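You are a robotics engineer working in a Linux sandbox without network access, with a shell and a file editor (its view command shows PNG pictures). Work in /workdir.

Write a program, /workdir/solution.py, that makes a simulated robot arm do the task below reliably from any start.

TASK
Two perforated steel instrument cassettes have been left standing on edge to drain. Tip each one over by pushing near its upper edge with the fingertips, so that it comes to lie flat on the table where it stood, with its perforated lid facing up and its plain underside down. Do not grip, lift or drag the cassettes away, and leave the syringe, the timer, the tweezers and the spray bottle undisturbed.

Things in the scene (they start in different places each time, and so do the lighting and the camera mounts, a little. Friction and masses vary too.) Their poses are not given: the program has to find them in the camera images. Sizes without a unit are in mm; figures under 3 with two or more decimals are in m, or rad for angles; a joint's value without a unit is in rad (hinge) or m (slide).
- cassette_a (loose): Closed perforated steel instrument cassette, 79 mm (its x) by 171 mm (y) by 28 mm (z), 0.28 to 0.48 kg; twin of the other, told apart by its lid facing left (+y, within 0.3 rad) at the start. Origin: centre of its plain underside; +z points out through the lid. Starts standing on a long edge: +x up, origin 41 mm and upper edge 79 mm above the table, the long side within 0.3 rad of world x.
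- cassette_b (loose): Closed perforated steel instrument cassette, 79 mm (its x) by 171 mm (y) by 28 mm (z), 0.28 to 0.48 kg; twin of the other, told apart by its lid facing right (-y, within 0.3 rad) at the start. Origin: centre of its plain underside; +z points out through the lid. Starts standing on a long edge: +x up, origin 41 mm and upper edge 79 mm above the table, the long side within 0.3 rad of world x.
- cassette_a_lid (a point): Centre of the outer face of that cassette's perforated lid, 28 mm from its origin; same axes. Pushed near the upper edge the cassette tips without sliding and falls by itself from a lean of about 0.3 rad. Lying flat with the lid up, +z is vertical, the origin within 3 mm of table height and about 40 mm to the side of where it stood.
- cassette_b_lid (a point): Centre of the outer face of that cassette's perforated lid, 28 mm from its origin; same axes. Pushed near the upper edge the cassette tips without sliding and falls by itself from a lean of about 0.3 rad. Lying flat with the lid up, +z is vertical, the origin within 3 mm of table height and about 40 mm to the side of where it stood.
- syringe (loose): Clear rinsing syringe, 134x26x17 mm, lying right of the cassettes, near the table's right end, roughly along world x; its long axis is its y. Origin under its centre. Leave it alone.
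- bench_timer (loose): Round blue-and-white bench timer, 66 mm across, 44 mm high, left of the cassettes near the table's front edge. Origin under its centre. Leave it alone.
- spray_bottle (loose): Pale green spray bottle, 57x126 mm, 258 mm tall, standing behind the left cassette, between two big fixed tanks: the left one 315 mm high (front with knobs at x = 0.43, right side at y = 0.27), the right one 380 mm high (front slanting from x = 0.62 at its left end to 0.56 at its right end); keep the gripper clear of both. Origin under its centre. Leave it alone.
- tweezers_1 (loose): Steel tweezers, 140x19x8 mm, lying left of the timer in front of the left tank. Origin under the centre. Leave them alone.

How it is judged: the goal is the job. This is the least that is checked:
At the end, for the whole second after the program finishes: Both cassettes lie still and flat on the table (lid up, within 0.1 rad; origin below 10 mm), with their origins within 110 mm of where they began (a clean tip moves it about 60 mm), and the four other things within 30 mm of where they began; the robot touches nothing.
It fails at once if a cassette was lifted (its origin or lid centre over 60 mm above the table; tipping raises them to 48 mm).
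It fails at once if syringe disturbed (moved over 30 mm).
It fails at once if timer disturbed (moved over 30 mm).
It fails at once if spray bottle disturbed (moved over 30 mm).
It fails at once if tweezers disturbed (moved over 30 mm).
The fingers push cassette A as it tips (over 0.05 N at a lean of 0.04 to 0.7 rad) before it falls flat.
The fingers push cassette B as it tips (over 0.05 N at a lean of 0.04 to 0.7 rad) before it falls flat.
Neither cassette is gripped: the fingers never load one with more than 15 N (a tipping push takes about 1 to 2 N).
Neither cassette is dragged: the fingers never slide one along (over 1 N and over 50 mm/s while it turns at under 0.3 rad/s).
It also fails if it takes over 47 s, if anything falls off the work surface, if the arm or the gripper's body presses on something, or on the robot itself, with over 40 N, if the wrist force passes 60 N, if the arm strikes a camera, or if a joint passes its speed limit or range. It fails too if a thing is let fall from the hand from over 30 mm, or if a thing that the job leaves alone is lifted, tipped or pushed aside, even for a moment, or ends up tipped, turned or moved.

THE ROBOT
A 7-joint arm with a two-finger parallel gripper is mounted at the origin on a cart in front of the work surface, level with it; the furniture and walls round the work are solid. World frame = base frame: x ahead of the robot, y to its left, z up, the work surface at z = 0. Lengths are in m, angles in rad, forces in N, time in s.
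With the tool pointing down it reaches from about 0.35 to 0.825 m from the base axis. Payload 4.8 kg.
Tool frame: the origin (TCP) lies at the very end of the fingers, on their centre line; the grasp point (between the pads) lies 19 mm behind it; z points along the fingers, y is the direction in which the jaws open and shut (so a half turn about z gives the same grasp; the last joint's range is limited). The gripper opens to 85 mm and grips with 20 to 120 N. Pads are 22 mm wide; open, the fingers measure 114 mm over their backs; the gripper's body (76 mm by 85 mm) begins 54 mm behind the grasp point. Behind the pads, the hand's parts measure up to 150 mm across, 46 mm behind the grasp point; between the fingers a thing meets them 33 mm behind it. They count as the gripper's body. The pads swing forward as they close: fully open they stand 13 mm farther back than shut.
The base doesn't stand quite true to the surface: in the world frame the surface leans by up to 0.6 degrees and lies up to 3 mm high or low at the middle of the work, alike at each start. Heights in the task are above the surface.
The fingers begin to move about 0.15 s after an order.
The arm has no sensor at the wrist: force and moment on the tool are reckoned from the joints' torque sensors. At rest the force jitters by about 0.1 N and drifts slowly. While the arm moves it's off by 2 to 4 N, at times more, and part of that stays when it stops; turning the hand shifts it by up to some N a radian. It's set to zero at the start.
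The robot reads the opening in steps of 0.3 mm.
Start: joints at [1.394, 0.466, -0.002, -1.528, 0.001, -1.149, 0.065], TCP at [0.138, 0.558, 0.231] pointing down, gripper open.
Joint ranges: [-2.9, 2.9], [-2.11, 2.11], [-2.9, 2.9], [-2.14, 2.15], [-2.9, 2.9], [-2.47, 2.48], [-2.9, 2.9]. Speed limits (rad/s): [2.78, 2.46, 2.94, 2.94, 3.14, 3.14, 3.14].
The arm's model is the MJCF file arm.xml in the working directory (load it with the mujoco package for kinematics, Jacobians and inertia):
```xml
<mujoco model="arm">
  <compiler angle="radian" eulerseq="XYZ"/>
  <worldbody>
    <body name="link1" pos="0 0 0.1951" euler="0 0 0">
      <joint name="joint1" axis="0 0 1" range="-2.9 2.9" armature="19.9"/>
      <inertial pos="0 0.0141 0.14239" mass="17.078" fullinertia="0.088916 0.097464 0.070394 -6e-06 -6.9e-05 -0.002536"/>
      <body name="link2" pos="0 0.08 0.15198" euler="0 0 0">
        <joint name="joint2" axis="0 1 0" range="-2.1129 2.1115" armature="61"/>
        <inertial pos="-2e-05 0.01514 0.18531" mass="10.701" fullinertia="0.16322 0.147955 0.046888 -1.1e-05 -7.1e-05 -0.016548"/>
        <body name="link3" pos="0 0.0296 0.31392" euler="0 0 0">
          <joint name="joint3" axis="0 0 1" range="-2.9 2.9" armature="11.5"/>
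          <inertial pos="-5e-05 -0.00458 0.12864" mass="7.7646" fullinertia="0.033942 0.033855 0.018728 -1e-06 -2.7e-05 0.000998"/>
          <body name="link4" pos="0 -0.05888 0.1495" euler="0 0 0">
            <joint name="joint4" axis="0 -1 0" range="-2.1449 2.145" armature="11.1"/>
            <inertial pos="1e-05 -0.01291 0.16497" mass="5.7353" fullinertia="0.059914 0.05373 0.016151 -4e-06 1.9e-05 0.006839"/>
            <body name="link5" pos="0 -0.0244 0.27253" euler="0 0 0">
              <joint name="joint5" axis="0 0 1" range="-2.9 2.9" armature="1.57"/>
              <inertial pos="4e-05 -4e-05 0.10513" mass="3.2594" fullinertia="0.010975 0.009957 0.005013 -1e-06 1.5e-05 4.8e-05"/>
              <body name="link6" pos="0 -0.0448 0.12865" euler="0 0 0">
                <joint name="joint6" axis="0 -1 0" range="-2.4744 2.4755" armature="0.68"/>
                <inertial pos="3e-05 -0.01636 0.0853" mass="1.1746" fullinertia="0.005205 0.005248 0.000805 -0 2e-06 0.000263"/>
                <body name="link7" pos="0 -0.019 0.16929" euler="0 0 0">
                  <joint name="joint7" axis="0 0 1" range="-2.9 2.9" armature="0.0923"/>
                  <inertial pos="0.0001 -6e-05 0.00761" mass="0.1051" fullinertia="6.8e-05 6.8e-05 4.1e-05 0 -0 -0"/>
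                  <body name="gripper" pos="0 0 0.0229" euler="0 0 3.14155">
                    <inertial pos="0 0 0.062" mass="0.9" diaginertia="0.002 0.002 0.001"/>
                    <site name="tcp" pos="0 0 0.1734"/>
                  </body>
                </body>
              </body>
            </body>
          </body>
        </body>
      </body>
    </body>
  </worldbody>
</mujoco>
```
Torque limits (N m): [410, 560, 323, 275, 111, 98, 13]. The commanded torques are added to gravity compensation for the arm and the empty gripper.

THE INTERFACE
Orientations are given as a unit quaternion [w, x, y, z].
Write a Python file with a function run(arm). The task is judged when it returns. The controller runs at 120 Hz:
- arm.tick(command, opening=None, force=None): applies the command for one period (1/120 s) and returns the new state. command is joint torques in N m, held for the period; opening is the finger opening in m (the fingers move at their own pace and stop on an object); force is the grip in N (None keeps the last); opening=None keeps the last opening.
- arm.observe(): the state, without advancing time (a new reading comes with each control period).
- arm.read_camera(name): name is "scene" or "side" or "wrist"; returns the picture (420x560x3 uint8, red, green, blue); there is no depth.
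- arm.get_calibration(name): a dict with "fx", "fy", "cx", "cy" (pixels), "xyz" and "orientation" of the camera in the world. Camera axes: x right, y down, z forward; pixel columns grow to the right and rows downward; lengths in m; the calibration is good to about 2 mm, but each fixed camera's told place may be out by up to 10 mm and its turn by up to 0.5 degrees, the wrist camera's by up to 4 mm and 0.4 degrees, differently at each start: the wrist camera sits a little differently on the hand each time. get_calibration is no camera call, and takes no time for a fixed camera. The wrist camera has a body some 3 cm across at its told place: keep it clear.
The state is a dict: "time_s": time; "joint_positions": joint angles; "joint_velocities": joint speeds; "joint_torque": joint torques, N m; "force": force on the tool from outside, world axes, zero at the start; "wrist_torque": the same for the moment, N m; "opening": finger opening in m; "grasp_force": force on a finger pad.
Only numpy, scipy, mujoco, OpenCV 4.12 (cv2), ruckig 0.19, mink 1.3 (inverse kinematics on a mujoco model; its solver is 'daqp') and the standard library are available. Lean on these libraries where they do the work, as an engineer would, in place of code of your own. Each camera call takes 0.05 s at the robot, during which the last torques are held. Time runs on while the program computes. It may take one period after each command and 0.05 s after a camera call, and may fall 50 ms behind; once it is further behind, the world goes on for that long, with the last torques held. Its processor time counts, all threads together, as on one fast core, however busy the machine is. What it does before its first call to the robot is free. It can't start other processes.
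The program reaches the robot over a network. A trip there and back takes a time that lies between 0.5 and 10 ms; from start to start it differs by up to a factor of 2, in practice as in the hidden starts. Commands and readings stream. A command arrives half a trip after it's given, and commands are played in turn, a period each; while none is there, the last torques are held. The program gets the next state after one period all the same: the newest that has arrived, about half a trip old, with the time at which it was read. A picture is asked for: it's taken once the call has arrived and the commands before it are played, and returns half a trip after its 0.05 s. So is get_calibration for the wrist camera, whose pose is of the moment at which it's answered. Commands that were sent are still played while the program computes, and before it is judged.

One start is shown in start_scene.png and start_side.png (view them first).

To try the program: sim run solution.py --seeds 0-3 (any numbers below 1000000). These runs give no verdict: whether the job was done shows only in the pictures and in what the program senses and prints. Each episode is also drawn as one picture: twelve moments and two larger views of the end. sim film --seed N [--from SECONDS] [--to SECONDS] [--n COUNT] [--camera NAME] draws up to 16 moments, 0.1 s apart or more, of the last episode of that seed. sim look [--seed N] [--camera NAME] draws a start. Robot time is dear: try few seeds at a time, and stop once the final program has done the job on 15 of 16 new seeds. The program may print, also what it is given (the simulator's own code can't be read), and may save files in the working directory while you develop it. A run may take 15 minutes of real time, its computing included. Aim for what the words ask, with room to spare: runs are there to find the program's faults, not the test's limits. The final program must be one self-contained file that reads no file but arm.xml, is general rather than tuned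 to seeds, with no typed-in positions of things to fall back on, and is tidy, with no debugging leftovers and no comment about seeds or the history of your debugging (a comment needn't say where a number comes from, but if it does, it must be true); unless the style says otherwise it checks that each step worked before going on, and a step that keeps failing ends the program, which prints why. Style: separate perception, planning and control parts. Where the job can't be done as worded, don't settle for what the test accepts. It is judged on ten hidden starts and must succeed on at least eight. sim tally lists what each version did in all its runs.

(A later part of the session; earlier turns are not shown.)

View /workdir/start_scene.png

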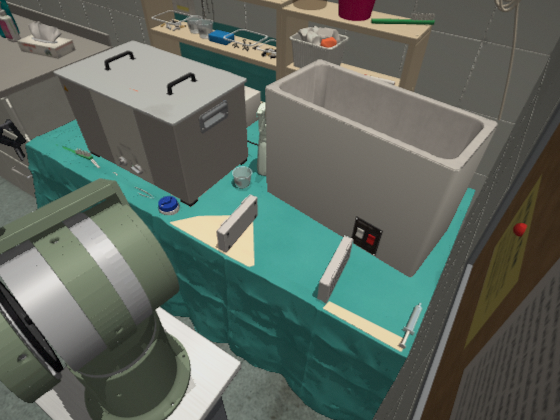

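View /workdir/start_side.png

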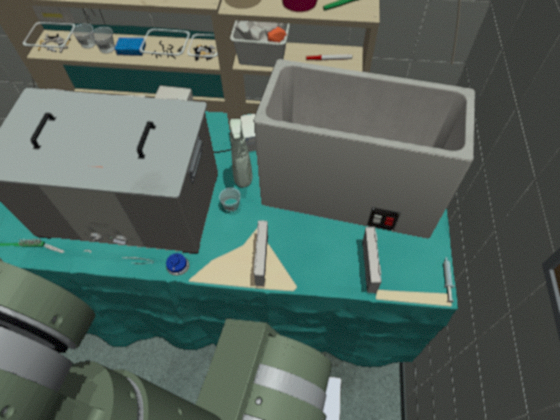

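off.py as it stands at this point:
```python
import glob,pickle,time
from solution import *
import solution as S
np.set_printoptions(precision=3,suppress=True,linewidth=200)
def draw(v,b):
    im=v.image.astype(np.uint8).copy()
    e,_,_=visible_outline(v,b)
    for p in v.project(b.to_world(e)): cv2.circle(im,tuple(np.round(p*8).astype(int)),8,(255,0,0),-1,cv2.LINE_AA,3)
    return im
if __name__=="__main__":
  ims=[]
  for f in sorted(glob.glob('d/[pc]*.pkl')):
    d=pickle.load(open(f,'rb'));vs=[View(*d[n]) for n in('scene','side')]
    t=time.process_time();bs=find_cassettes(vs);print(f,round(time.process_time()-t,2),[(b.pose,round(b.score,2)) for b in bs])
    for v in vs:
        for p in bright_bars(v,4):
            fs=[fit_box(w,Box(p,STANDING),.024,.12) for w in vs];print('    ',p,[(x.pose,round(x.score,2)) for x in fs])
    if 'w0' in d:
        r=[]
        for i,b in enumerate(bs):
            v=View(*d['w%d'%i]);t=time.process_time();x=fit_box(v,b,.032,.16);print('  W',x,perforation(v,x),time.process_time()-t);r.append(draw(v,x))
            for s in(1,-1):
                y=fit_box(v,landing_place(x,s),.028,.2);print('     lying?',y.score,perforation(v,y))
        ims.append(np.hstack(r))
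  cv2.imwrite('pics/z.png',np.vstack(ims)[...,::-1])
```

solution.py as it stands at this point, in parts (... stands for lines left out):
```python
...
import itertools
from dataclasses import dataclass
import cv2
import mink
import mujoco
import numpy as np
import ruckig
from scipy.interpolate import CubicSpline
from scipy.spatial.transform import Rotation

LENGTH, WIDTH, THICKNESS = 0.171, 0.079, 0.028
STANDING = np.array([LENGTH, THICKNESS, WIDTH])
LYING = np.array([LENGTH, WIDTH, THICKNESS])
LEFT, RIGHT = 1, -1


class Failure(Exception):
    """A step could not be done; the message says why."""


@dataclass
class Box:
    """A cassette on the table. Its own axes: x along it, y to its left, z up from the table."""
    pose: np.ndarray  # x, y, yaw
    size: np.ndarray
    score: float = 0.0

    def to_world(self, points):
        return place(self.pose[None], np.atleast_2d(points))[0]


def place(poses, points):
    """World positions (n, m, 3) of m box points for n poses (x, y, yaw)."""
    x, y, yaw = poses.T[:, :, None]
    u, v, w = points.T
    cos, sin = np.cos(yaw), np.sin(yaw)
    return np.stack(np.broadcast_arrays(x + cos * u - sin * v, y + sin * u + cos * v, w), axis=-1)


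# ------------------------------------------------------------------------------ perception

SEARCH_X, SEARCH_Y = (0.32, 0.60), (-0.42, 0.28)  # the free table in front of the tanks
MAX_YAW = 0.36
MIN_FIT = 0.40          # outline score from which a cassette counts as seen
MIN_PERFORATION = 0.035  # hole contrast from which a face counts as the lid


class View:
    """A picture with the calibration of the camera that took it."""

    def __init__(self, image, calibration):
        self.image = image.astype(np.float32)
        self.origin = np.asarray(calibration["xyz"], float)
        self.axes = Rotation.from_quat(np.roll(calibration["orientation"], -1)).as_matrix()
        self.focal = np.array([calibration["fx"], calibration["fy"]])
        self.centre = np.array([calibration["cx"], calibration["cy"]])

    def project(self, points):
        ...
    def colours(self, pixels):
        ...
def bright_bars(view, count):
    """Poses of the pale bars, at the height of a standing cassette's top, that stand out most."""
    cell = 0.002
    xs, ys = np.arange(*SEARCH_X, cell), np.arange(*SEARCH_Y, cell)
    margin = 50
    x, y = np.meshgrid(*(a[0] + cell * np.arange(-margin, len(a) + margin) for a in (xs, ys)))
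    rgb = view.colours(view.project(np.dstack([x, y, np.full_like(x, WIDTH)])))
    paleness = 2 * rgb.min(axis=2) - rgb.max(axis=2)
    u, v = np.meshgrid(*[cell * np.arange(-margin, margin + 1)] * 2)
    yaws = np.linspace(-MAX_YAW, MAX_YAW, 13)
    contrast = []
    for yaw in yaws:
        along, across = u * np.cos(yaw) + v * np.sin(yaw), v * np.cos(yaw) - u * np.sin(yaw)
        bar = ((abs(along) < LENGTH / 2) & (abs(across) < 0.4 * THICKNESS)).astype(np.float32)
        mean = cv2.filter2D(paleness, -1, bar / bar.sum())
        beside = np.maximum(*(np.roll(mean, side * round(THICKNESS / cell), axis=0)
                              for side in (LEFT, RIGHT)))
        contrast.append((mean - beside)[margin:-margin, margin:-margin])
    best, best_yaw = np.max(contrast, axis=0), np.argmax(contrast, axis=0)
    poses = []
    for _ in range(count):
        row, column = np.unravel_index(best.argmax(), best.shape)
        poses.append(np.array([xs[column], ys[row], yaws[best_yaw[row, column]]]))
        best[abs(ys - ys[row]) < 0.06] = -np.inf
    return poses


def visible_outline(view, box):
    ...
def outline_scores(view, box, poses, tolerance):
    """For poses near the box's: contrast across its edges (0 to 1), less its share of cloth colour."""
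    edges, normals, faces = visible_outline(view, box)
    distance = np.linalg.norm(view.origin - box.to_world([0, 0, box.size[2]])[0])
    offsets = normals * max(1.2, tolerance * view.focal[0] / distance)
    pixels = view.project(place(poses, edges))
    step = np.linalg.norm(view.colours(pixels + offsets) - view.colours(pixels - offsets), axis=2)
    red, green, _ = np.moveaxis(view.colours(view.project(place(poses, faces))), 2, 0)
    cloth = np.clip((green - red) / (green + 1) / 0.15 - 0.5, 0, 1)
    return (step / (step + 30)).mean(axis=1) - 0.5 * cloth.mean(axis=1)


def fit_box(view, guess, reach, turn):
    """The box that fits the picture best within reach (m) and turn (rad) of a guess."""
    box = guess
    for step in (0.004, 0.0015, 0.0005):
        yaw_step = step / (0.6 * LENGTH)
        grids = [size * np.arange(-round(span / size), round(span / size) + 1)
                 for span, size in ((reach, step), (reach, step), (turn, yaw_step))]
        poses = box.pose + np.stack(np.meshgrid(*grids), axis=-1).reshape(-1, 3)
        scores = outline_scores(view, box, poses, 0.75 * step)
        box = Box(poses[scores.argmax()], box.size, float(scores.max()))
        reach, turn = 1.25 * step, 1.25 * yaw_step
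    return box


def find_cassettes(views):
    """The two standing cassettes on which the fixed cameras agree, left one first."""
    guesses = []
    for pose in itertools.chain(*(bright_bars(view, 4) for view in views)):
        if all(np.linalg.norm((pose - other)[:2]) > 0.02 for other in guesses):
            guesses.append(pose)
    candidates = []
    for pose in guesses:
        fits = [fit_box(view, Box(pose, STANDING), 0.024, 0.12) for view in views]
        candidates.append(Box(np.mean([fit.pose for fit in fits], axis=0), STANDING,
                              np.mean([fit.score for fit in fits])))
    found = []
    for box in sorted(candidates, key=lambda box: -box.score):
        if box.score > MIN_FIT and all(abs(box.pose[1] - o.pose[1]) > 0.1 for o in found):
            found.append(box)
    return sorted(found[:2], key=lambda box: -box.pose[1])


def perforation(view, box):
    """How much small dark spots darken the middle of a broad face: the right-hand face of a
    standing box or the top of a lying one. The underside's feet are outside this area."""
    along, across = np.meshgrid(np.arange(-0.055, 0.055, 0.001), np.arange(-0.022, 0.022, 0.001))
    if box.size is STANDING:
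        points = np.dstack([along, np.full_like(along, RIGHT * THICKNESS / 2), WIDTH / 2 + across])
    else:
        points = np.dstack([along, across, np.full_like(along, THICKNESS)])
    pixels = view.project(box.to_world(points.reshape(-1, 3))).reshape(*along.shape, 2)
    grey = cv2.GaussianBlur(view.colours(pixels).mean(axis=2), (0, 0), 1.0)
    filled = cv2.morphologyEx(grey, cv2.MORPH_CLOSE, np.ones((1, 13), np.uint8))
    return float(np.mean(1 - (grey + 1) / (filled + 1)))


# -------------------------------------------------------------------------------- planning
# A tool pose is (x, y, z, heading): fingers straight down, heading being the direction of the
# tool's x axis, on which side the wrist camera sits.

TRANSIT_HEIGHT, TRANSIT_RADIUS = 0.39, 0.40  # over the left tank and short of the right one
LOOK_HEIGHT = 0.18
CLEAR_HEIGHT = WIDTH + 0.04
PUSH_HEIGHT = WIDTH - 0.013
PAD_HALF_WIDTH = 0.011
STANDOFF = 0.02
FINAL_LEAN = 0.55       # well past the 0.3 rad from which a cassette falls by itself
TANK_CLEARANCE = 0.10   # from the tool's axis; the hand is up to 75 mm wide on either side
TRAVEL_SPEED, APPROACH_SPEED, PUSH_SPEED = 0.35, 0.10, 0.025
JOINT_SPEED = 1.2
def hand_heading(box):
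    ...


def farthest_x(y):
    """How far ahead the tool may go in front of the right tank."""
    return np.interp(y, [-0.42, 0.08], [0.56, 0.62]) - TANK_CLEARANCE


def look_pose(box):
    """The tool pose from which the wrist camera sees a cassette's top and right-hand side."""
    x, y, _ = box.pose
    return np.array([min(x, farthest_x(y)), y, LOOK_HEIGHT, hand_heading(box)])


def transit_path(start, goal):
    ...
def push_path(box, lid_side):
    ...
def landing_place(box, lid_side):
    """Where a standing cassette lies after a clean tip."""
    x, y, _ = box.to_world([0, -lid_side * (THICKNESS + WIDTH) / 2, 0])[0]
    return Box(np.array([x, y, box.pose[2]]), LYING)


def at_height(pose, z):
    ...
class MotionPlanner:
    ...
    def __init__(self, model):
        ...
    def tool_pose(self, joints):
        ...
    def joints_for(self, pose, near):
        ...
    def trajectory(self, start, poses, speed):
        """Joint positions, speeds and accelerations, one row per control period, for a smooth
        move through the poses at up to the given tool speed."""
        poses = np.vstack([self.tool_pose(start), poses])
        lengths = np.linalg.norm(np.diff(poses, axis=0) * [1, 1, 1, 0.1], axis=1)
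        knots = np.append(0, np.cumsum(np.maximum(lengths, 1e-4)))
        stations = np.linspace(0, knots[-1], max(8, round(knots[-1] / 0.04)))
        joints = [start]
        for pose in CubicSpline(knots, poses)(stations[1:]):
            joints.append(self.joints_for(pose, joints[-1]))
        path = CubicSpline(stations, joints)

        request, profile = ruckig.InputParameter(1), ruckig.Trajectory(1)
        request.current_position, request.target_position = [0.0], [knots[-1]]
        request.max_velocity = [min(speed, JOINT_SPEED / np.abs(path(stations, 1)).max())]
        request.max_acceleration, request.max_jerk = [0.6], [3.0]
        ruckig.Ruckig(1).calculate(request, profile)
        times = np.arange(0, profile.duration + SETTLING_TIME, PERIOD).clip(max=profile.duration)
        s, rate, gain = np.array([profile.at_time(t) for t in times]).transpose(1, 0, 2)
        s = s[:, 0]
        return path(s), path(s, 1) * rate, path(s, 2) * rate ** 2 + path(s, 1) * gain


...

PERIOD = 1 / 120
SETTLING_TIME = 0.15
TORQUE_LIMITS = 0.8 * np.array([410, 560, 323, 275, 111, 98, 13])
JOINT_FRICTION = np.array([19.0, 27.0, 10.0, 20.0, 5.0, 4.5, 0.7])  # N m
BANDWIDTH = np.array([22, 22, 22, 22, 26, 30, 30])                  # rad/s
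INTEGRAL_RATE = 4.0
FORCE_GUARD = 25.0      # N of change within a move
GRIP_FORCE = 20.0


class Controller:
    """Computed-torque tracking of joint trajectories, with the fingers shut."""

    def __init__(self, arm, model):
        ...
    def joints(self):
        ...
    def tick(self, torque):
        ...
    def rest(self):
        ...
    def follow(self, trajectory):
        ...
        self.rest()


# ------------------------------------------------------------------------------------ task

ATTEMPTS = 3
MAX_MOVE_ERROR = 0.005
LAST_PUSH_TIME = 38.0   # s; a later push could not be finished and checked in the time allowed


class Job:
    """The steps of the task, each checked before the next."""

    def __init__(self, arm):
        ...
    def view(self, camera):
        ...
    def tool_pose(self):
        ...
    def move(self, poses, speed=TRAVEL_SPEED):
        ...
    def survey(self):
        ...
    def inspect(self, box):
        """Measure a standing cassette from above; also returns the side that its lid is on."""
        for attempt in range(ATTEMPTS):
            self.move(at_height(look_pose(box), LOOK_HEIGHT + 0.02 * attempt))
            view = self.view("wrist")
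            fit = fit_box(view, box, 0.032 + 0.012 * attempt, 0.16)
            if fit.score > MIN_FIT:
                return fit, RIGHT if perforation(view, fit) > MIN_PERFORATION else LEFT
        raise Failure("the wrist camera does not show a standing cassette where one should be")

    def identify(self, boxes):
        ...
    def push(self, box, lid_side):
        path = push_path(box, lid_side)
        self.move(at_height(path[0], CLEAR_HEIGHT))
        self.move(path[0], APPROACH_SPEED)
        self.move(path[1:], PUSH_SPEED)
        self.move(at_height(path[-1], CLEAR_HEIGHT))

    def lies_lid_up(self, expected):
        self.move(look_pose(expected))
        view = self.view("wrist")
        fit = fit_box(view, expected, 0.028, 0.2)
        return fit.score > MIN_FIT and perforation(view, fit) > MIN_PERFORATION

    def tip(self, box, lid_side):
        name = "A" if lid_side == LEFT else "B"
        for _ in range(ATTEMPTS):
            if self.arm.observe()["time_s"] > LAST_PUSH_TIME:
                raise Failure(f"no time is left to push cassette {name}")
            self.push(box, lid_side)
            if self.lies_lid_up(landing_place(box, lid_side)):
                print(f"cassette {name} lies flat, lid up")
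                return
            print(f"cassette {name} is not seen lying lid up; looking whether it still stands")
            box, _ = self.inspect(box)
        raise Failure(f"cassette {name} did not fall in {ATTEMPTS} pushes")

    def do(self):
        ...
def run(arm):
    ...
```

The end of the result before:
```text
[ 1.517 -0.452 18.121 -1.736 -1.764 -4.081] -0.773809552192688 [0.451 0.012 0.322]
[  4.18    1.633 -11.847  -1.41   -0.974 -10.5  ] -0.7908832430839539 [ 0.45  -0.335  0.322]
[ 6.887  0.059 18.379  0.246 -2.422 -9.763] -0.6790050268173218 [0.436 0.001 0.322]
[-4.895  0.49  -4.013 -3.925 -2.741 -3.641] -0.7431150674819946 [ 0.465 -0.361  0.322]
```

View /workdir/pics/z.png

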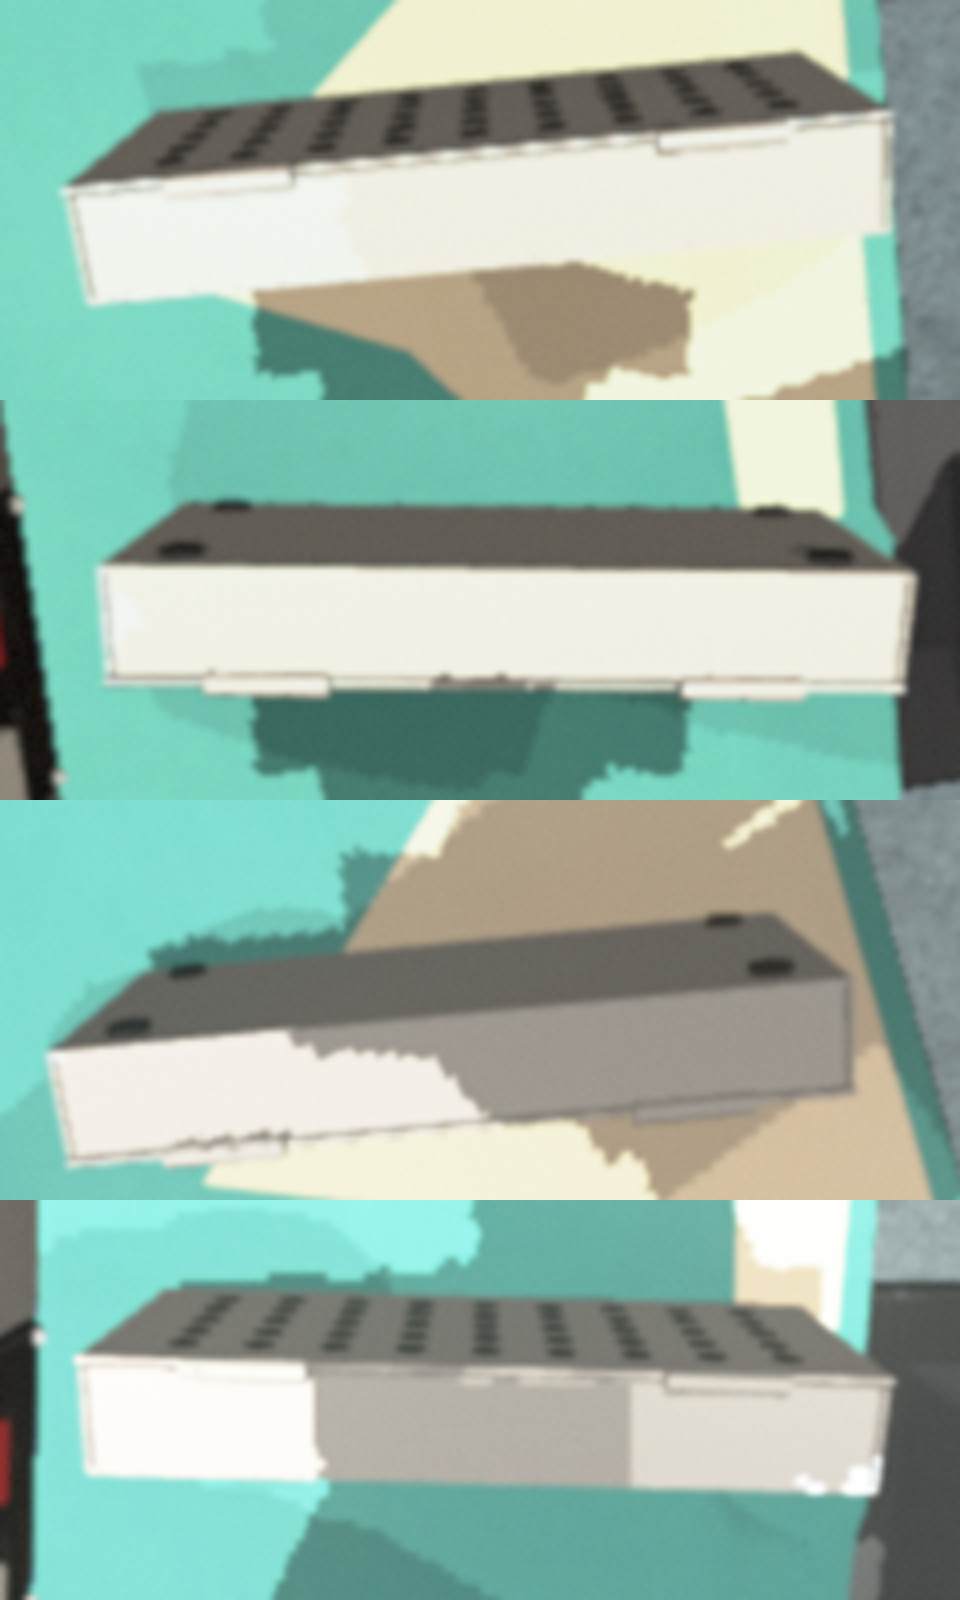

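```bash
cd /workdir; python - <<'E'
s=open('solution.py').read()
def rep(a,b):
    global s
    assert a in s,a
    s=s.replace(a,b)
rep('''STANDING = np.array([LENGTH, THICKNESS, WIDTH])
LYING = np.array([LENGTH, WIDTH, THICKNESS])
''','''FITTINGS = 0.002  # feet, latches and the lid's rim make the outer size this much more than the body's
STANDING = np.array([LENGTH, THICKNESS, WIDTH]) - FITTINGS
LYING = np.array([LENGTH, WIDTH, THICKNESS]) - FITTINGS
''')
rep("# x, y, yaw\n","# x, y, yaw, z of the base\n")
rep('''poses (x, y, yaw)."""
    x, y, yaw = poses''','''box poses."""
    x, y, yaw, z = poses''')
rep("np.stack(np.broadcast_arrays(x + cos * u - sin * v, y + sin * u + cos * v, w), axis=-1)","np.stack([x + cos * u - sin * v, y + sin * u + cos * v, z + w], axis=-1)")
rep("yaws[best_yaw[row, column]]]","yaws[best_yaw[row, column]], 0.0]")
rep(s[s.index("def fit_box"):s.index("def find_cassettes")],'''def fit_box(view, guess, reach, turn, rise=0.0):
    """The box that fits the picture best within reach (m), turn (rad) and rise (m) of a guess."""
    box, spans = guess, np.array([reach, reach, turn, rise])
    for step in (0.004, 0.0015, 0.0005):
        steps = step * np.array([1, 1, 1 / (0.6 * LENGTH), 2])
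        grids = [size * np.arange(-n, n + 1) for size, n in zip(steps, np.round(spans / steps))]
        poses = box.pose + np.stack(np.meshgrid(*grids), axis=-1).reshape(-1, 4)
        scores = outline_scores(view, box, poses, 0.75 * step)
        box = Box(poses[scores.argmax()], box.size, float(scores.max()))
        spans = np.minimum(spans, steps)
    return box


''')
rep("    x, y, _ = box.pose\n","    x, y = box.pose[:2]\n")
rep("np.array([x, y, box.pose[2]]), LYING","np.array([x, y, box.pose[2], 0.0]), LYING")
rep("WIDTH - 0.013","WIDTH - 0.015")
rep("fit_box(view, box, 0.032 + 0.012 * attempt, 0.16)","fit_box(view, box, 0.032, 0.16, HEIGHT_DOUBT)")
rep("fit_box(view, expected, 0.028, 0.2)","fit_box(view, expected, 0.028, 0.2, HEIGHT_DOUBT)")
rep("MAX_YAW = 0.36\n","MAX_YAW = 0.36\nHEIGHT_DOUBT = 0.008    # of the table as the wrist camera sees it\n")
rep('''                return fit, RIGHT if perforation(view, fit) > MIN_PERFORATION else LEFT
''','''                lid_side = RIGHT if perforation(view, fit) > MIN_PERFORATION else LEFT
                fit.pose[3] = 0.0  # the table's nominal height is surer than one camera's estimate
                return fit, lid_side
''')
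open('solution.py','w').write(s)
s=open('off.py').read()
s=s.replace(".032,.16",".032,.16,.008").replace(".028,.2",".028,.2,.008")
open('off.py','w').write(s)
E
python off.py | grep -v '^     \['
cat > dbg.py <<'E'

import pickle
def run(arm):
    rec={'views':[],'fits':[],'log':[],'moves':[]}
    g=globals();of=g['fit_box'];op=g['perforation']
    def view(self,c):
        i,cal=self.arm.read_camera(c),self.arm.get_calibration(c);rec['views'].append((c,i,cal));return View(i,cal)
    Job.view=view
    def fb(v,b,r,t,z=0.):
        x=of(v,b,r,t,z)
        if z: print('  fit',x.size[2].round(3),x.pose.round(3),'d',(x.pose-b.pose).round(3),round(x.score,2),'perf',round(op(v,x),3));rec['fits'].append((len(rec['views'])-1,x.pose.copy(),x.size,b.pose.copy()))
        return x
    g['fit_box']=fb
    ot=Controller.tick
    def tick(self,t):
        ot(self,t);s=self.state;rec['log'].append(np.r_[s['time_s'],s['joint_positions'],s['force'],t])
    Controller.tick=tick
    ofo=Controller.follow
    def fo(self,tr):
        rec['moves'].append((len(rec['log']),tr[0]));ofo(self,tr)
    Controller.follow=fo
    try: Job(arm).do()
    except Failure as r: print('stopped:',r)
    pickle.dump(rec,open('d/r%d.pkl'%int(abs(rec['views'][0][2]['xyz'][0])*1e6),'wb'))
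    print('id',int(abs(rec['views'][0][2]['xyz'][0])*1e6))
E
cat solution.py dbg.py > t.py; sim run t.py --seeds 4-5
```

```text
d/c101869.pkl 0.31 [(array([ 0.465,  0.085, -0.072,  0.   ]), np.float64(0.74)), (array([ 0.463, -0.256, -0.185,  0.   ]), np.float64(0.74))]
  W Box(pose=array([ 0.465,  0.081, -0.082, -0.002]), size=array([0.169, 0.026, 0.077]), score=0.7734928131103516) 0.12883752584457397 0.11154703500000007
     lying? 0.28877726197242737 0.0007962581585161388
     lying? 0.47026526927948 0.0018531103851273656
  W Box(pose=array([ 0.461, -0.258, -0.185, -0.007]), size=array([0.169, 0.026, 0.077]), score=0.7595133185386658) 0.0027502398006618023 0.08647257600000002
     lying? 0.1521894335746765 0.0016962068621069193
     lying? 0.3129187226295471 0.0053589302115142345
d/c99827.pkl 0.31 [(array([ 0.464,  0.08 , -0.249,  0.   ]), np.float64(0.69)), (array([ 0.457, -0.283, -0.024,  0.   ]), np.float64(0.7))]
  W Box(pose=array([ 0.474,  0.08 , -0.259, -0.012]), size=array([0.169, 0.026, 0.077]), score=0.6246346235275269) 0.0023721770849078894 0.08717870100000003
     lying? 0.10750371217727661 0.008268127217888832
     lying? 0.28917232155799866 0.0030738988425582647
  W Box(pose=array([ 0.465, -0.286, -0.029, -0.006]), size=array([0.169, 0.026, 0.077]), score=0.744232714176178) 0.09922624379396439 0.08082829900000021
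     lying? 0.13919726014137268 0.004090218339115381
     lying? 0.2629980146884918 0.0018521525198593736
d/p0_105818.pkl 0.3 [(array([ 0.459,  0.021, -0.019,  0.   ]), np.float64(0.71)), (array([ 0.462, -0.252, -0.071,  0.   ]), np.float64(0.72))]
d/p1_92775.pkl 0.31 [(array([0.464, 0.096, 0.072, 0.   ]), np.float64(0.72)), (array([ 0.459, -0.253,  0.076,  0.   ]), np.float64(0.69))]
d/p2_110682.pkl 0.34 [(array([ 0.464,  0.056, -0.293,  0.   ]), np.float64(0.64)), (array([ 0.464, -0.226,  0.193,  0.   ]), np.float64(0.65))]
d/p3_116650.pkl 0.31 [(array([ 0.467,  0.066, -0.262,  0.   ]), np.float64(0.68)), (array([ 0.467, -0.239, -0.075,  0.   ]), np.float64(0.7))]
seed 4: ran (24.69 s, 0.62 s of it while the program computed)
  peaks (forces smoothed over 0.04 s; joint_speed as a share of its limit): {'wrist_N': 0.92, 'joint_speed': 0.38}
  printed:
      fit 0.077 [ 0.474  0.08  -0.254 -0.011] d [ 0.01   0.001 -0.005 -0.011] 0.63 perf 0.002
      fit 0.077 [ 0.466 -0.286 -0.024 -0.005] d [ 0.009 -0.004  0.005 -0.005] 0.75 perf 0.1
      fit 0.026 [ 0.468 -0.235 -0.019 -0.003] d [ 0.001 -0.002  0.005 -0.003] 0.65 perf 0.075
    cassette B lies flat, lid up
      fit 0.026 [ 0.461  0.028 -0.259 -0.002] d [ 0.     0.    -0.005 -0.002] 0.56 perf 0.081
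    cassette A lies flat, lid up
    id 99827
seed 5: ran (24.43 s, 0.62 s of it while the program computed)
  peaks (forces smoothed over 0.04 s; joint_speed as a share of its limit): {'wrist_N': 1.59, 'joint_speed': 0.38}
  printed:
      fit 0.077 [ 0.466  0.081 -0.082 -0.002] d [ 0.001 -0.005 -0.01  -0.002] 0.76 perf 0.125
      fit 0.077 [ 0.461 -0.258 -0.185 -0.009] d [-0.003 -0.002  0.    -0.009] 0.75 perf 0.003
      fit 0.026 [ 0.45  -0.311 -0.19  -0.004] d [-0.001 -0.001 -0.005 -0.004] 0.67 perf 0.085
    cassette A lies flat, lid up
      fit 0.026 [ 0.47   0.133 -0.082  0.   ] d [ 0.    -0.001  0.     0.   ] 0.66 perf 0.083
    cassette B lies flat, lid up
    id 101869
seed 4 drawn, picture: /workdir/pics/film_8_4.png
seed 5 drawn, picture: /workdir/pics/film_8_5.png
2 run
```

View /workdir/pics/film_8_5.png

```bash
cd /workdir; cat > an.py <<'E'
from off import *
import sys
P=MotionPlanner(mujoco.MjModel.from_xml_path('arm.xml'))
for f in sys.argv[1:]:
    r=pickle.load(open(f,'rb'));L=np.array(r['log']);print(f)
    for k,q in r['moves']:
        seg=L[k:k+len(q)+9]
        a=np.array([P.tool_pose(x) for x in seg[:,1:8]]);b=np.array([P.tool_pose(x) for x in q])
        e=a[2:len(b)+2]-b; v=np.linalg.norm(a[4:,:3]-a[:-4,:3],axis=1)*30
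        print('t %.1f-%.1f'%(seg[0,0],seg[-1,0]),b[-1],'maxerr',abs(e[:,:3]).max(0)*1e3,'end',(a[-1]-b[-1])[:3]*1e3,'vmax %.3f'%v.max(),'dF %.1f'%np.linalg.norm(seg[:,8:11]-seg[0,8:11],axis=1).max(),'j4 %.2f'%seg[:,4].min())
E
python an.py d/r*.pkl; sim film --seed 5 --from 8.5 --to 13 --n 12 --camera scene
```

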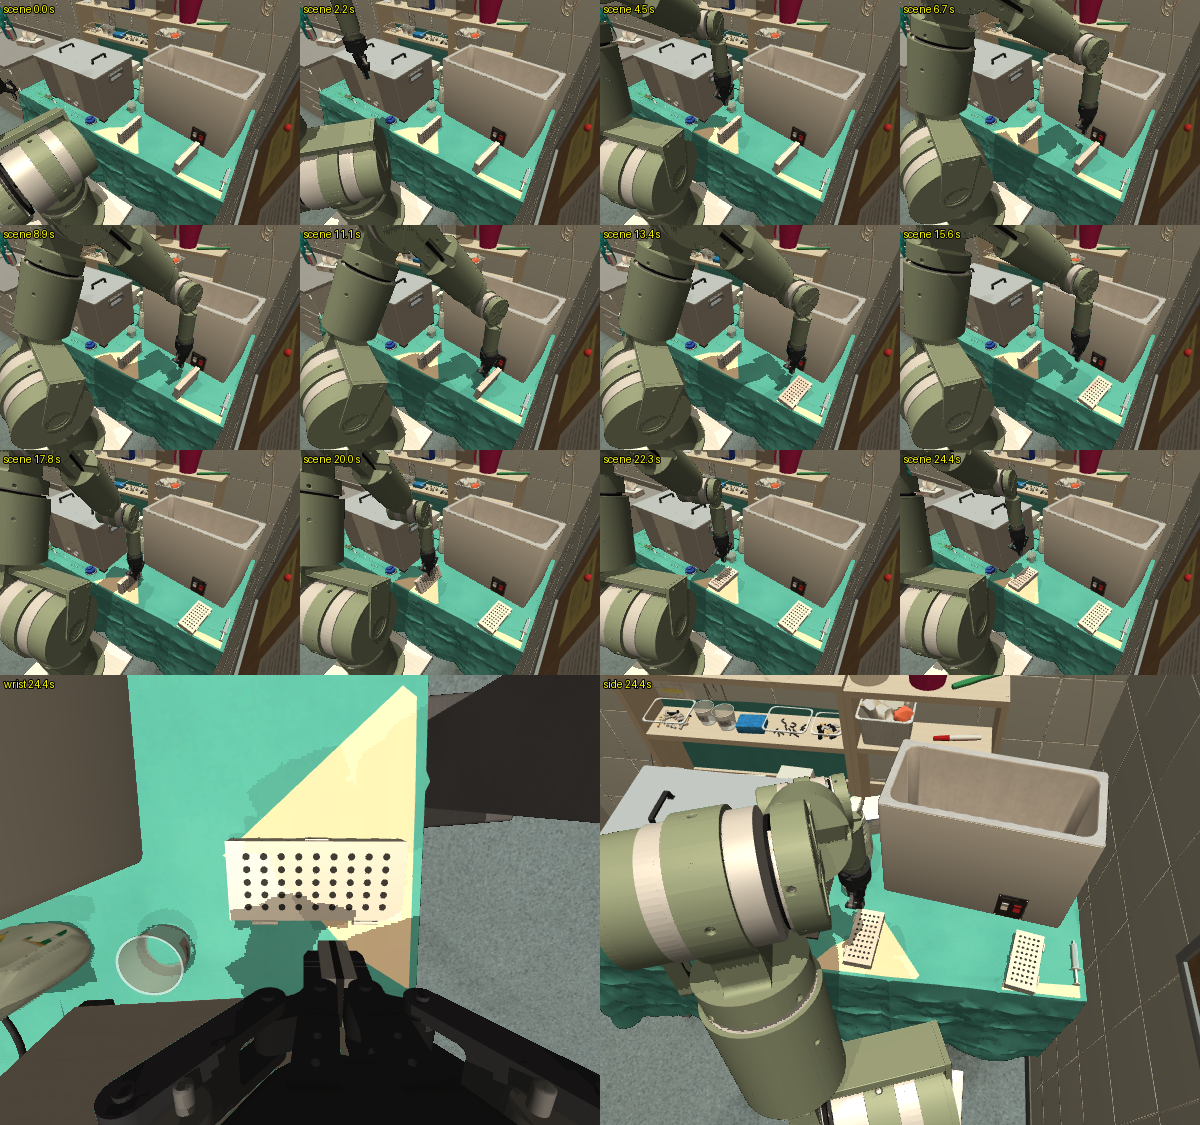

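```text
d/r101869.pkl
t 0.5-3.5 [ 0.393  0.072  0.39  -1.643] maxerr [2.767 5.711 4.07 ] end [ 0.84  -0.17   0.117] vmax 0.327 dF 9.3 j4 -1.72
t 3.5-5.2 [ 0.465  0.085  0.18  -1.643] maxerr [1.514 0.147 4.73 ] end [0.273 0.147 0.001] vmax 0.311 dF 4.4 j4 -1.88
t 5.4-7.3 [ 0.463 -0.256  0.18  -1.756] maxerr [0.835 5.961 0.227] end [ 0.15  -0.426  0.214] vmax 0.351 dF 4.2 j4 -1.90
t 7.5-8.7 [ 0.469 -0.214  0.119 -1.756] maxerr [0.387 1.343 2.006] end [-0.009 -0.173 -0.003] vmax 0.161 dF 4.1 j4 -1.82
t 8.7-9.8 [ 0.469 -0.214  0.064 -1.756] maxerr [0.312 0.214 1.594] end [ 0.185 -0.202  0.109] vmax 0.101 dF 3.4 j4 -1.86
t 9.8-12.6 [ 0.458 -0.27   0.069 -1.756] maxerr [0.796 0.83  0.537] end [ 0.251 -0.23   0.039] vmax 0.030 dF 5.0 j4 -1.86
t 12.6-13.6 [ 0.458 -0.27   0.119 -1.756] maxerr [0.298 0.189 2.022] end [-0.162 -0.059 -0.059] vmax 0.123 dF 3.5 j4 -1.81
t 13.6-14.8 [ 0.451 -0.31   0.18  -1.756] maxerr [0.35  1.608 2.065] end [-0.047 -0.155  0.095] vmax 0.159 dF 5.1 j4 -1.77
t 14.9-16.9 [ 0.462  0.036  0.119 -1.653] maxerr [0.674 5.484 1.075] end [-0.645 -0.118 -0.227] vmax 0.351 dF 4.8 j4 -1.97
t 16.9-18.0 [ 0.462  0.036  0.064 -1.653] maxerr [0.311 0.076 1.593] end [0.265 0.068 0.105] vmax 0.100 dF 3.9 j4 -2.00
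t 18.1-20.8 [ 0.467  0.093  0.069 -1.653] maxerr [1.013 0.467 0.38 ] end [ 0.511 -0.004  0.026] vmax 0.029 dF 4.4 j4 -2.00
t 20.8-21.8 [ 0.467  0.093  0.119 -1.653] maxerr [0.341 0.213 2.03 ] end [-0.074 -0.207 -0.026] vmax 0.123 dF 3.0 j4 -1.96
t 21.8-23.0 [ 0.47   0.134  0.18  -1.653] maxerr [0.391 1.303 2.077] end [ 0.056 -0.194  0.065] vmax 0.158 dF 4.2 j4 -1.93
d/r99827.pkl
t 0.5-3.7 [ 0.394  0.067  0.39  -1.82 ] maxerr [2.709 5.478 4.   ] end [ 0.276 -0.309  0.109] vmax 0.318 dF 13.2 j4 -1.72
t 3.7-5.3 [ 0.464  0.079  0.18  -1.82 ] maxerr [1.51  0.155 4.721] end [0.275 0.139 0.004] vmax 0.310 dF 6.1 j4 -1.89
t 5.5-7.5 [ 0.456 -0.283  0.18  -1.6  ] maxerr [0.768 5.963 0.236] end [ 0.142 -0.417  0.22 ] vmax 0.351 dF 3.6 j4 -1.91
t 7.7-8.9 [ 0.464 -0.331  0.119 -1.595] maxerr [0.838 1.663 2.182] end [ 0.034 -0.159  0.072] vmax 0.166 dF 3.4 j4 -1.70
t 8.9-10.0 [ 0.464 -0.331  0.064 -1.595] maxerr [0.246 0.2   1.583] end [ 0.129 -0.187  0.106] vmax 0.101 dF 4.0 j4 -1.69
t 10.0-12.8 [ 0.466 -0.274  0.069 -1.595] maxerr [0.64  0.672 0.188] end [-0.056 -0.105 -0.014] vmax 0.030 dF 4.5 j4 -1.78
t 12.8-13.8 [ 0.466 -0.274  0.119 -1.595] maxerr [0.299 0.199 2.021] end [-0.184 -0.089 -0.049] vmax 0.123 dF 2.8 j4 -1.78
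t 13.8-15.0 [ 0.467 -0.233  0.18  -1.595] maxerr [0.839 1.305 2.285] end [-0.476 -0.023 -0.226] vmax 0.158 dF 2.6 j4 -1.75
t 15.1-17.1 [ 0.485  0.124  0.119 -1.825] maxerr [0.518 5.477 1.262] end [-0.102 -0.047  0.071] vmax 0.350 dF 4.9 j4 -1.91
t 17.1-18.3 [ 0.485  0.124  0.064 -1.825] maxerr [0.263 0.111 1.605] end [0.218 0.098 0.112] vmax 0.101 dF 4.4 j4 -1.90
t 18.3-21.0 [ 0.471  0.068  0.069 -1.825] maxerr [0.776 0.677 0.149] end [ 0.029 -0.083 -0.027] vmax 0.030 dF 4.1 j4 -1.97
t 21.1-22.1 [ 0.471  0.068  0.119 -1.825] maxerr [0.378 0.161 2.012] end [-0.082 -0.154 -0.032] vmax 0.123 dF 2.6 j4 -1.97
t 22.1-23.2 [ 0.461  0.028  0.18  -1.825] maxerr [0.586 1.494 2.174] end [-0.144 -0.201 -0.041] vmax 0.159 dF 3.6 j4 -1.93
picture: /workdir/pics/part_0_5.png
```

```bash
cd /workdir; sim film --seed 4 --from 9.6 --to 13.2 --n 12 --camera wrist;sim film --seed 4 --from 18 --to 21.3 --n 12 --camera scene
```

View /workdir/pics/part_0_5.png

```text
picture: /workdir/pics/part_1_4.png
picture: /workdir/pics/part_2_4.png
```

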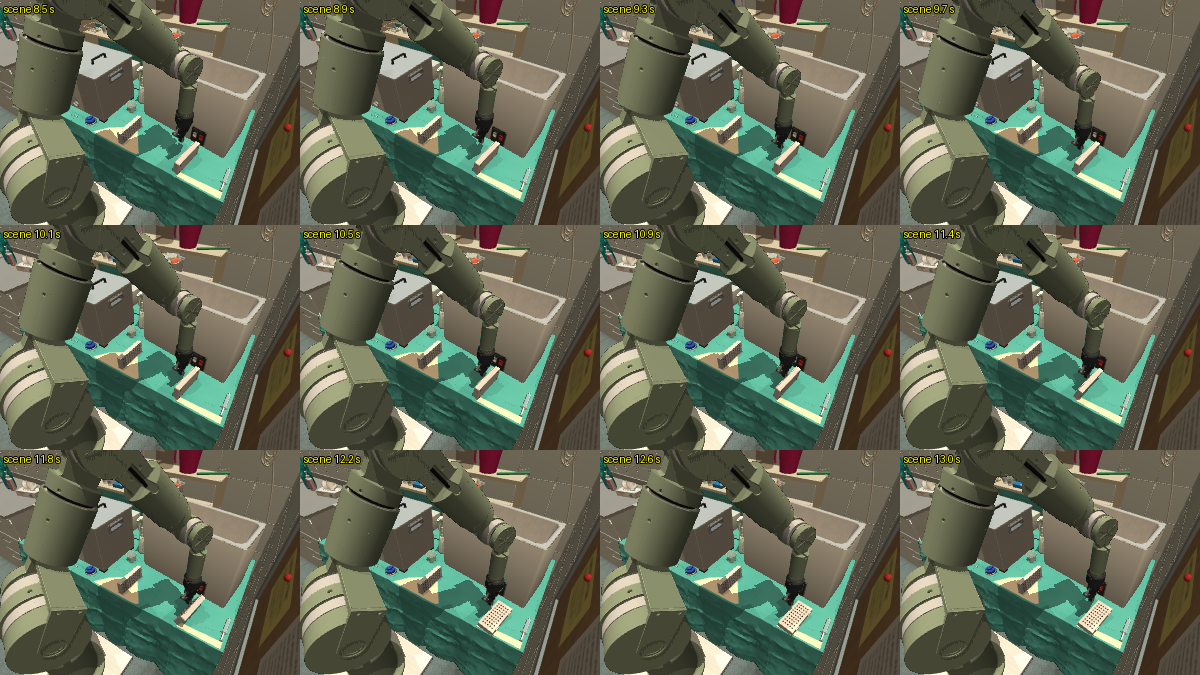

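View /workdir/pics/part_1_4.png

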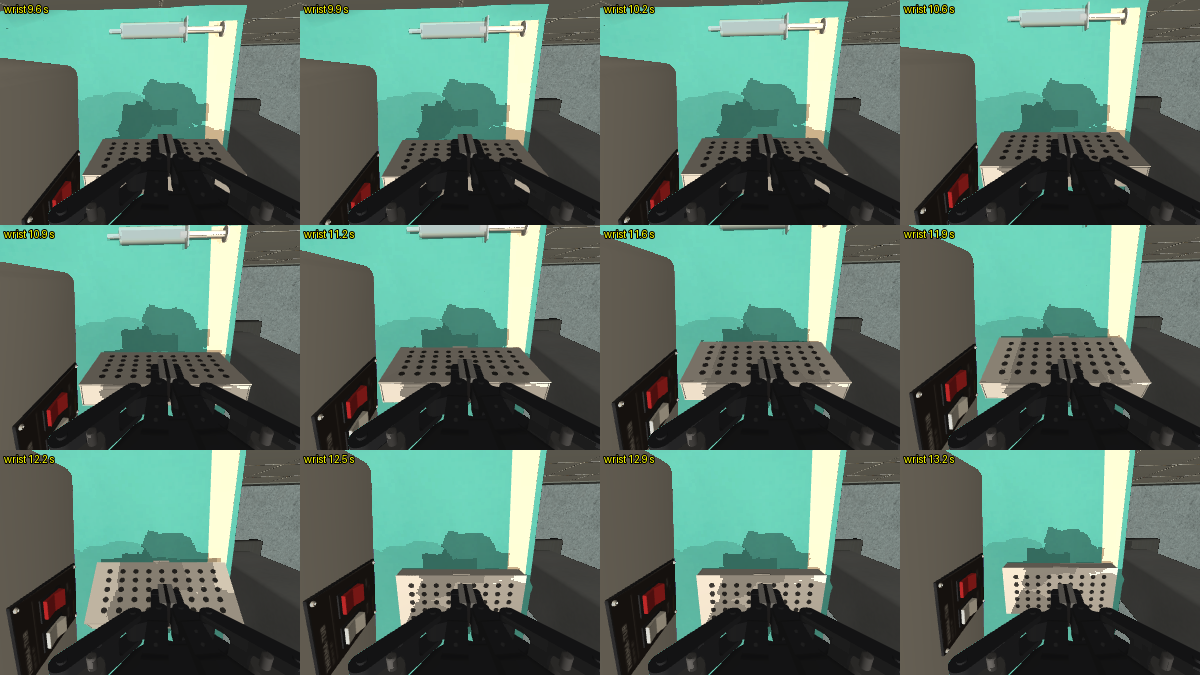

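```bash
cd /workdir; python - <<'E'
s=open('solution.py').read()
def rep(a,b):
    global s
    assert a in s,a
    s=s.replace(a,b)
rep("FORCE_GUARD = 25.0","FORCE_GUARD = 30.0")
rep("LOOK_HEIGHT = 0.18\n","LOOK_HEIGHTS = (0.18, 0.21)  # the second is for another try, with other shadows\n")
rep("def look_pose(box):","def look_pose(box, height=LOOK_HEIGHTS[0]):")
rep("y, LOOK_HEIGHT, hand","y, height, hand")
rep('''        for attempt in range(ATTEMPTS):
            self.move(at_height(look_pose(box), LOOK_HEIGHT + 0.02 * attempt))
''','''        for height in LOOK_HEIGHTS:
            self.move(look_pose(box, height))
''')
rep(s[s.index("    def lies_lid_up"):s.index("    def tip(")],'''    def find_lying_lid_up(self, expected):
        """The cassette seen lying lid up near the expected place, or None."""
        for height in LOOK_HEIGHTS:
            self.move(look_pose(expected, height))
            view = self.view("wrist")
            fit = fit_box(view, expected, 0.028, 0.2, HEIGHT_DOUBT)
            if fit.score > MIN_FIT and perforation(view, fit) > MIN_PERFORATION:
                return fit
        return None

''')
rep('''            if self.lies_lid_up(landing_place(box, lid_side)):
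                print(f"cassette {name} lies flat, lid up")
''','''            expected = landing_place(box, lid_side)
            lying = self.find_lying_lid_up(expected)
            if lying is not None:
                miss = 1000 * np.linalg.norm((lying.pose - expected.pose)[:2])
                print(f"cassette {name} lies flat, lid up, {miss:.0f} mm from a clean tip's place")
''')
rep("LAST_PUSH_TIME = 38.0 ","LAST_PUSH_TIME = 36.0 ")
rep("s, rate, gain =","s, rate, push =") if False else None
s=s.replace("s, rate, gain =","s, ds, dds =").replace("path(s, 1) * rate, path(s, 2) * rate ** 2 + path(s, 1) * gain","path(s, 1) * ds, path(s, 2) * ds ** 2 + path(s, 1) * dds")
open('solution.py','w').write(s)
E
cat solution.py dbg.py > t.py; cat t.py - > t2.py <<'E'
_pp=push_path;_n=[0]
def push_path(b,s):
    _n[0]+=1
    return _pp(b,s)[:6] if _n[0]==1 else _pp(b,s)
E
sim run t2.py --seeds 2; sim run t.py --seeds 0,1,3
```

```text
seed 2: ran (33.2 s, 0.92 s of it while the program computed)
  peaks (forces smoothed over 0.04 s; joint_speed as a share of its limit): {'wrist_N': 1.22, 'joint_speed': 0.38}
  printed:
      fit 0.077 [ 0.465  0.061 -0.267 -0.009] d [-0.002 -0.005  0.    -0.009] 0.7 perf 0.003
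      fit 0.077 [ 0.463 -0.246 -0.084 -0.002] d [-0.004 -0.007 -0.01  -0.002] 0.75 perf 0.123
      fit 0.026 [ 0.452 -0.216 -0.084  0.002] d [-0.016 -0.023  0.     0.002] 0.41 perf 0.004
      fit 0.026 [ 0.449 -0.215 -0.084 -0.008] d [-0.019 -0.022  0.    -0.008] 0.43 perf 0.001
    cassette B is not seen lying lid up; looking whether it still stands
      fit 0.077 [ 0.464 -0.246 -0.084 -0.002] d [ 0.001  0.     0.    -0.002] 0.75 perf 0.122
      fit 0.026 [ 0.468 -0.193 -0.079 -0.003] d [-0.001  0.     0.005 -0.003] 0.74 perf 0.081
    cassette B lies flat, lid up, 1 mm from a clean tip's place
      fit 0.026 [ 0.451  0.007 -0.267  0.   ] d [ 0.    -0.001  0.     0.   ] 0.7 perf 0.081
    cassette A lies flat, lid up, 1 mm from a clean tip's place
    id 116650
seed 2 drawn, picture: /workdir/pics/film_9_2.png
1 run
seed 0: ran (24.35 s, 0.67 s of it while the program computed)
  peaks (forces smoothed over 0.04 s; joint_speed as a share of its limit): {'wrist_N': 1.68, 'joint_speed': 0.38}
  printed:
      fit 0.077 [ 0.471  0.055 -0.285  0.   ] d [ 0.008 -0.001  0.01   0.   ] 0.58 perf 0.002
      fit 0.077 [ 0.47  -0.227  0.193 -0.001] d [ 0.007 -0.002  0.    -0.001] 0.57 perf 0.124
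      fit 0.026 [ 0.461 -0.176  0.193  0.003] d [ 0.002 -0.001  0.     0.003] 0.57 perf 0.091
    cassette B lies flat, lid up, 2 mm from a clean tip's place
      fit 0.026 [ 0.456  0.004 -0.285  0.003] d [0.    0.001 0.    0.003] 0.51 perf 0.087
    cassette A lies flat, lid up, 1 mm from a clean tip's place
    id 110682
seed 1: ran (24.39 s, 0.64 s of it while the program computed)
  peaks (forces smoothed over 0.04 s; joint_speed as a share of its limit): {'wrist_N': 1.19, 'joint_speed': 0.38}
  printed:
      fit 0.077 [0.469 0.101 0.067 0.   ] d [ 0.004  0.005 -0.005  0.   ] 0.73 perf 0.083
      fit 0.077 [ 0.464 -0.249  0.083 -0.004] d [ 0.006  0.004  0.005 -0.004] 0.71 perf 0.001
      fit 0.026 [ 0.468 -0.305  0.083  0.   ] d [ 0.    -0.002  0.     0.   ] 0.64 perf 0.075
    cassette A lies flat, lid up, 2 mm from a clean tip's place
      fit 0.026 [0.465 0.155 0.067 0.002] d [0.001 0.001 0.    0.002] 0.66 perf 0.077
    cassette B lies flat, lid up, 1 mm from a clean tip's place
    id 92775
seed 3: ran (24.12 s, 0.62 s of it while the program computed)
  peaks (forces smoothed over 0.04 s; joint_speed as a share of its limit): {'wrist_N': 0.9, 'joint_speed': 0.33}
  printed:
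      fit 0.077 [ 0.46   0.02  -0.034  0.001] d [ 0.001 -0.001 -0.015  0.001] 0.59 perf 0.119
      fit 0.077 [ 0.461 -0.251 -0.061 -0.001] d [ 0.001  0.001  0.01  -0.001] 0.63 perf 0.002
      fit 0.026 [ 0.457 -0.303 -0.066  0.   ] d [-0.001  0.002 -0.005  0.   ] 0.69 perf 0.082
    cassette A lies flat, lid up, 2 mm from a clean tip's place
      fit 0.026 [ 0.461  0.072 -0.029  0.004] d [ 0.    -0.002  0.005  0.004] 0.63 perf 0.088
    cassette B lies flat, lid up, 2 mm from a clean tip's place
    id 105818
seed 0 drawn, picture: /workdir/pics/film_12_0.png
seed 1 drawn, picture: /workdir/pics/film_12_1.png
seed 3 drawn, picture: /workdir/pics/film_12_3.png
3 run
```

```bash
cd /workdir; cat > st.py <<'E'
from off import *
rng=np.random.default_rng(0)
A={'same':(1,0),'dark':(.55,2),'bright':(1.45,2),'warm':(np.array([1.1,1,.8]),3),'cool':(np.array([.88,1,1.1]),3),'noisy':(.8,7)}
recs=[pickle.load(open(f,'rb')) for f in sorted(glob.glob('d/r*.pkl'))]
print([ [int(np.median(v[1])) for v in r['views'][:3]] for r in recs])
for n,(g,s) in A.items():
    aug=lambda v:View(np.clip(v[1]*g+rng.normal(0,s,v[1].shape),0,255),v[2])
    sv=[];e=[];st=[];ly=[];pf=[]
    for r in recs:
        bs=find_cassettes([aug(v) for v in r['views'][:2]])
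        if len(bs)<2: print('MISS');continue
        sv+=[b.score for b in bs];e+=[np.linalg.norm((b.pose-f[1])[:2]) for b,f in zip(bs,r['fits'])]
        for k,p,size,gs in r['fits']:
            v=aug(r['views'][k]);sz=STANDING if size[2]>.05 else LYING
            x=fit_box(v,Box(gs,sz),.032,.16,.008);pp=perforation(v,x);pf.append(pp)
            if sz is STANDING: st.append((x.score,np.linalg.norm((x.pose-p)[:2])))
            elif pp>.035: ly.append(x.score)
    st=np.array(st);pf=np.array(pf)
    print(n,'survey min %.2f err %.3f | stand min %.2f err %.4f | lying min %.2f n%d| perf plain max %.3f lid min %.3f'%(min(sv),max(e),st[:,0].min(),st[:,1].max(),min(ly),len(ly),pf[pf<.035].max(),pf[pf>.035].min()))
E
python st.py
sed -i 's|        self.image = image.astype(np.float32)|        self.image = image.astype(np.float32) * np.float32(150 / np.percentile(image[::4, ::4], 80))|' solution.py; python st.py
```

```text
[[88, 72, 102], [87, 72, 139], [102, 86, 125], [98, 96, 102], [98, 84, 112], [91, 71, 119]]
same survey min 0.63 err 0.010 | stand min 0.57 err 0.0000 | lying min 0.51 n12| perf plain max 0.004 lid min 0.075
dark survey min 0.51 err 0.010 | stand min 0.44 err 0.0007 | lying min 0.41 n12| perf plain max 0.009 lid min 0.075
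bright survey min 0.69 err 0.012 | stand min 0.57 err 0.0032 | lying min 0.43 n12| perf plain max 0.005 lid min 0.036
warm survey min 0.65 err 0.009 | stand min 0.57 err 0.0041 | lying min 0.53 n12| perf plain max 0.007 lid min 0.071
MISS
cool survey min 0.46 err 0.014 | stand min 0.48 err 0.0011 | lying min 0.41 n10| perf plain max 0.007 lid min 0.075
noisy survey min 0.58 err 0.012 | stand min 0.54 err 0.0016 | lying min 0.50 n12| perf plain max 0.018 lid min 0.076
[[88, 72, 102], [87, 72, 139], [102, 86, 125], [98, 96, 102], [98, 84, 112], [91, 71, 119]]
same survey min 0.68 err 0.010 | stand min 0.54 err 0.0000 | lying min 0.51 n12| perf plain max 0.004 lid min 0.075
dark survey min 0.68 err 0.009 | stand min 0.55 err 0.0007 | lying min 0.52 n12| perf plain max 0.009 lid min 0.076
bright survey min 0.66 err 0.009 | stand min 0.48 err 0.0032 | lying min 0.35 n12| perf plain max 0.005 lid min 0.036
warm survey min 0.70 err 0.009 | stand min 0.54 err 0.0041 | lying min 0.53 n12| perf plain max 0.007 lid min 0.071
cool survey min 0.43 err 0.048 | stand min 0.45 err 0.0030 | lying min 0.40 n12| perf plain max 0.007 lid min 0.075
noisy survey min 0.67 err 0.014 | stand min 0.56 err 0.0011 | lying min 0.54 n12| perf plain max 0.018 lid min 0.075
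```

```bash
cd /workdir; python - <<'E'
s=open('solution.py').read()
def rep(a,b):
    global s
    assert a in s,a
    s=s.replace(a,b)
rep("        self.image = image.astype(np.float32) * np.float32(150 / np.percentile(image[::4, ::4], 80))\n","""        gain = max(1.0, 180 / (1 + np.percentile(image[::4, ::4], 80)))  # brightens dim pictures
        self.image = (gain * image).astype(np.float32)
""")
rep("np.clip((green - red) / (green + 1) / 0.15 - 0.5, 0, 1)","np.interp((green - red) / (green + 1), [0.18, 0.33], [0, 1])")
rep("MIN_PERFORATION = 0.035  #","MIN_PERFORATION = 0.03  #")
open('solution.py','w').write(s)
E
python st.py; python off.py | grep '^     \[' | python -c "
import sys,re
v=sorted(sum(map(float,re.findall(r'\]\), (-?[\d.]+)\)',l)))/2 for l in sys.stdin);print([round(x,2) for x in v])"; awk 'length>101' solution.py; sim run solution.py --seeds 100-103
```

```text
[[88, 72, 102], [87, 72, 139], [102, 86, 125], [98, 96, 102], [98, 84, 112], [91, 71, 119]]
same survey min 0.72 err 0.009 | stand min 0.59 err 0.0014 | lying min 0.56 n12| perf plain max 0.004 lid min 0.075
dark survey min 0.72 err 0.009 | stand min 0.58 err 0.0014 | lying min 0.57 n12| perf plain max 0.009 lid min 0.075
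bright survey min 0.71 err 0.009 | stand min 0.58 err 0.0032 | lying min 0.46 n12| perf plain max 0.005 lid min 0.036
warm survey min 0.74 err 0.010 | stand min 0.58 err 0.0016 | lying min 0.57 n12| perf plain max 0.007 lid min 0.071
cool survey min 0.54 err 0.048 | stand min 0.57 err 0.0051 | lying min 0.53 n12| perf plain max 0.006 lid min 0.076
noisy survey min 0.73 err 0.010 | stand min 0.60 err 0.0011 | lying min 0.59 n12| perf plain max 0.018 lid min 0.075
[-0.02, 0.01, 0.02, 0.02, 0.04, 0.04, 0.05, 0.06, 0.06, 0.06, 0.06, 0.09, 0.1, 0.1, 0.14, 0.15, 0.15, 0.15, 0.17, 0.18, 0.18, 0.19, 0.2, 0.29, 0.71, 0.71, 0.74, 0.74, 0.75, 0.75, 0.76, 0.77, 0.77, 0.77, 0.77, 0.77, 0.78, 0.78, 0.79, 0.79, 0.79, 0.79, 0.8, 0.8, 0.8, 0.8, 0.8, 0.8]
FITTINGS = 0.002  # feet, latches and the lid's rim make the outer size this much more than the body's
    """For poses near the box's: contrast across its edges (0 to 1), less its share of cloth colour."""
seed 100: ran (24.71 s, 0.58 s of it while the program computed)
  peaks (forces smoothed over 0.04 s; joint_speed as a share of its limit): {'wrist_N': 1.33, 'joint_speed': 0.38}
  printed:
    cassette B lies flat, lid up, 1 mm from a clean tip's place
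    cassette A lies flat, lid up, 2 mm from a clean tip's place
seed 101: ran (23.83 s, 0.62 s of it while the program computed)
  peaks (forces smoothed over 0.04 s; joint_speed as a share of its limit): {'wrist_N': 1.43, 'joint_speed': 0.33}
  printed:
    cassette A lies flat, lid up, 1 mm from a clean tip's place
    cassette B lies flat, lid up, 2 mm from a clean tip's place
seed 102: ran (24.58 s, 0.59 s of it while the program computed)
  peaks (forces smoothed over 0.04 s; joint_speed as a share of its limit): {'wrist_N': 1.06, 'joint_speed': 0.38}
  printed:
    cassette B lies flat, lid up, 3 mm from a clean tip's place
    cassette A lies flat, lid up, 4 mm from a clean tip's place
seed 103: ran (24.26 s, 0.67 s of it while the program computed)
  peaks (forces smoothed over 0.04 s; joint_speed as a share of its limit): {'wrist_N': 0.87, 'joint_speed': 0.3}
  printed:
    cassette A lies flat, lid up, 3 mm from a clean tip's place
    cassette B lies flat, lid up, 2 mm from a clean tip's place
seed 100 drawn, picture: /workdir/pics/film_16_100.png
seed 101 drawn, picture: /workdir/pics/film_16_101.png
seed 102 drawn, picture: /workdir/pics/film_16_102.png
seed 103 drawn, picture: /workdir/pics/film_16_103.png
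4 run
```

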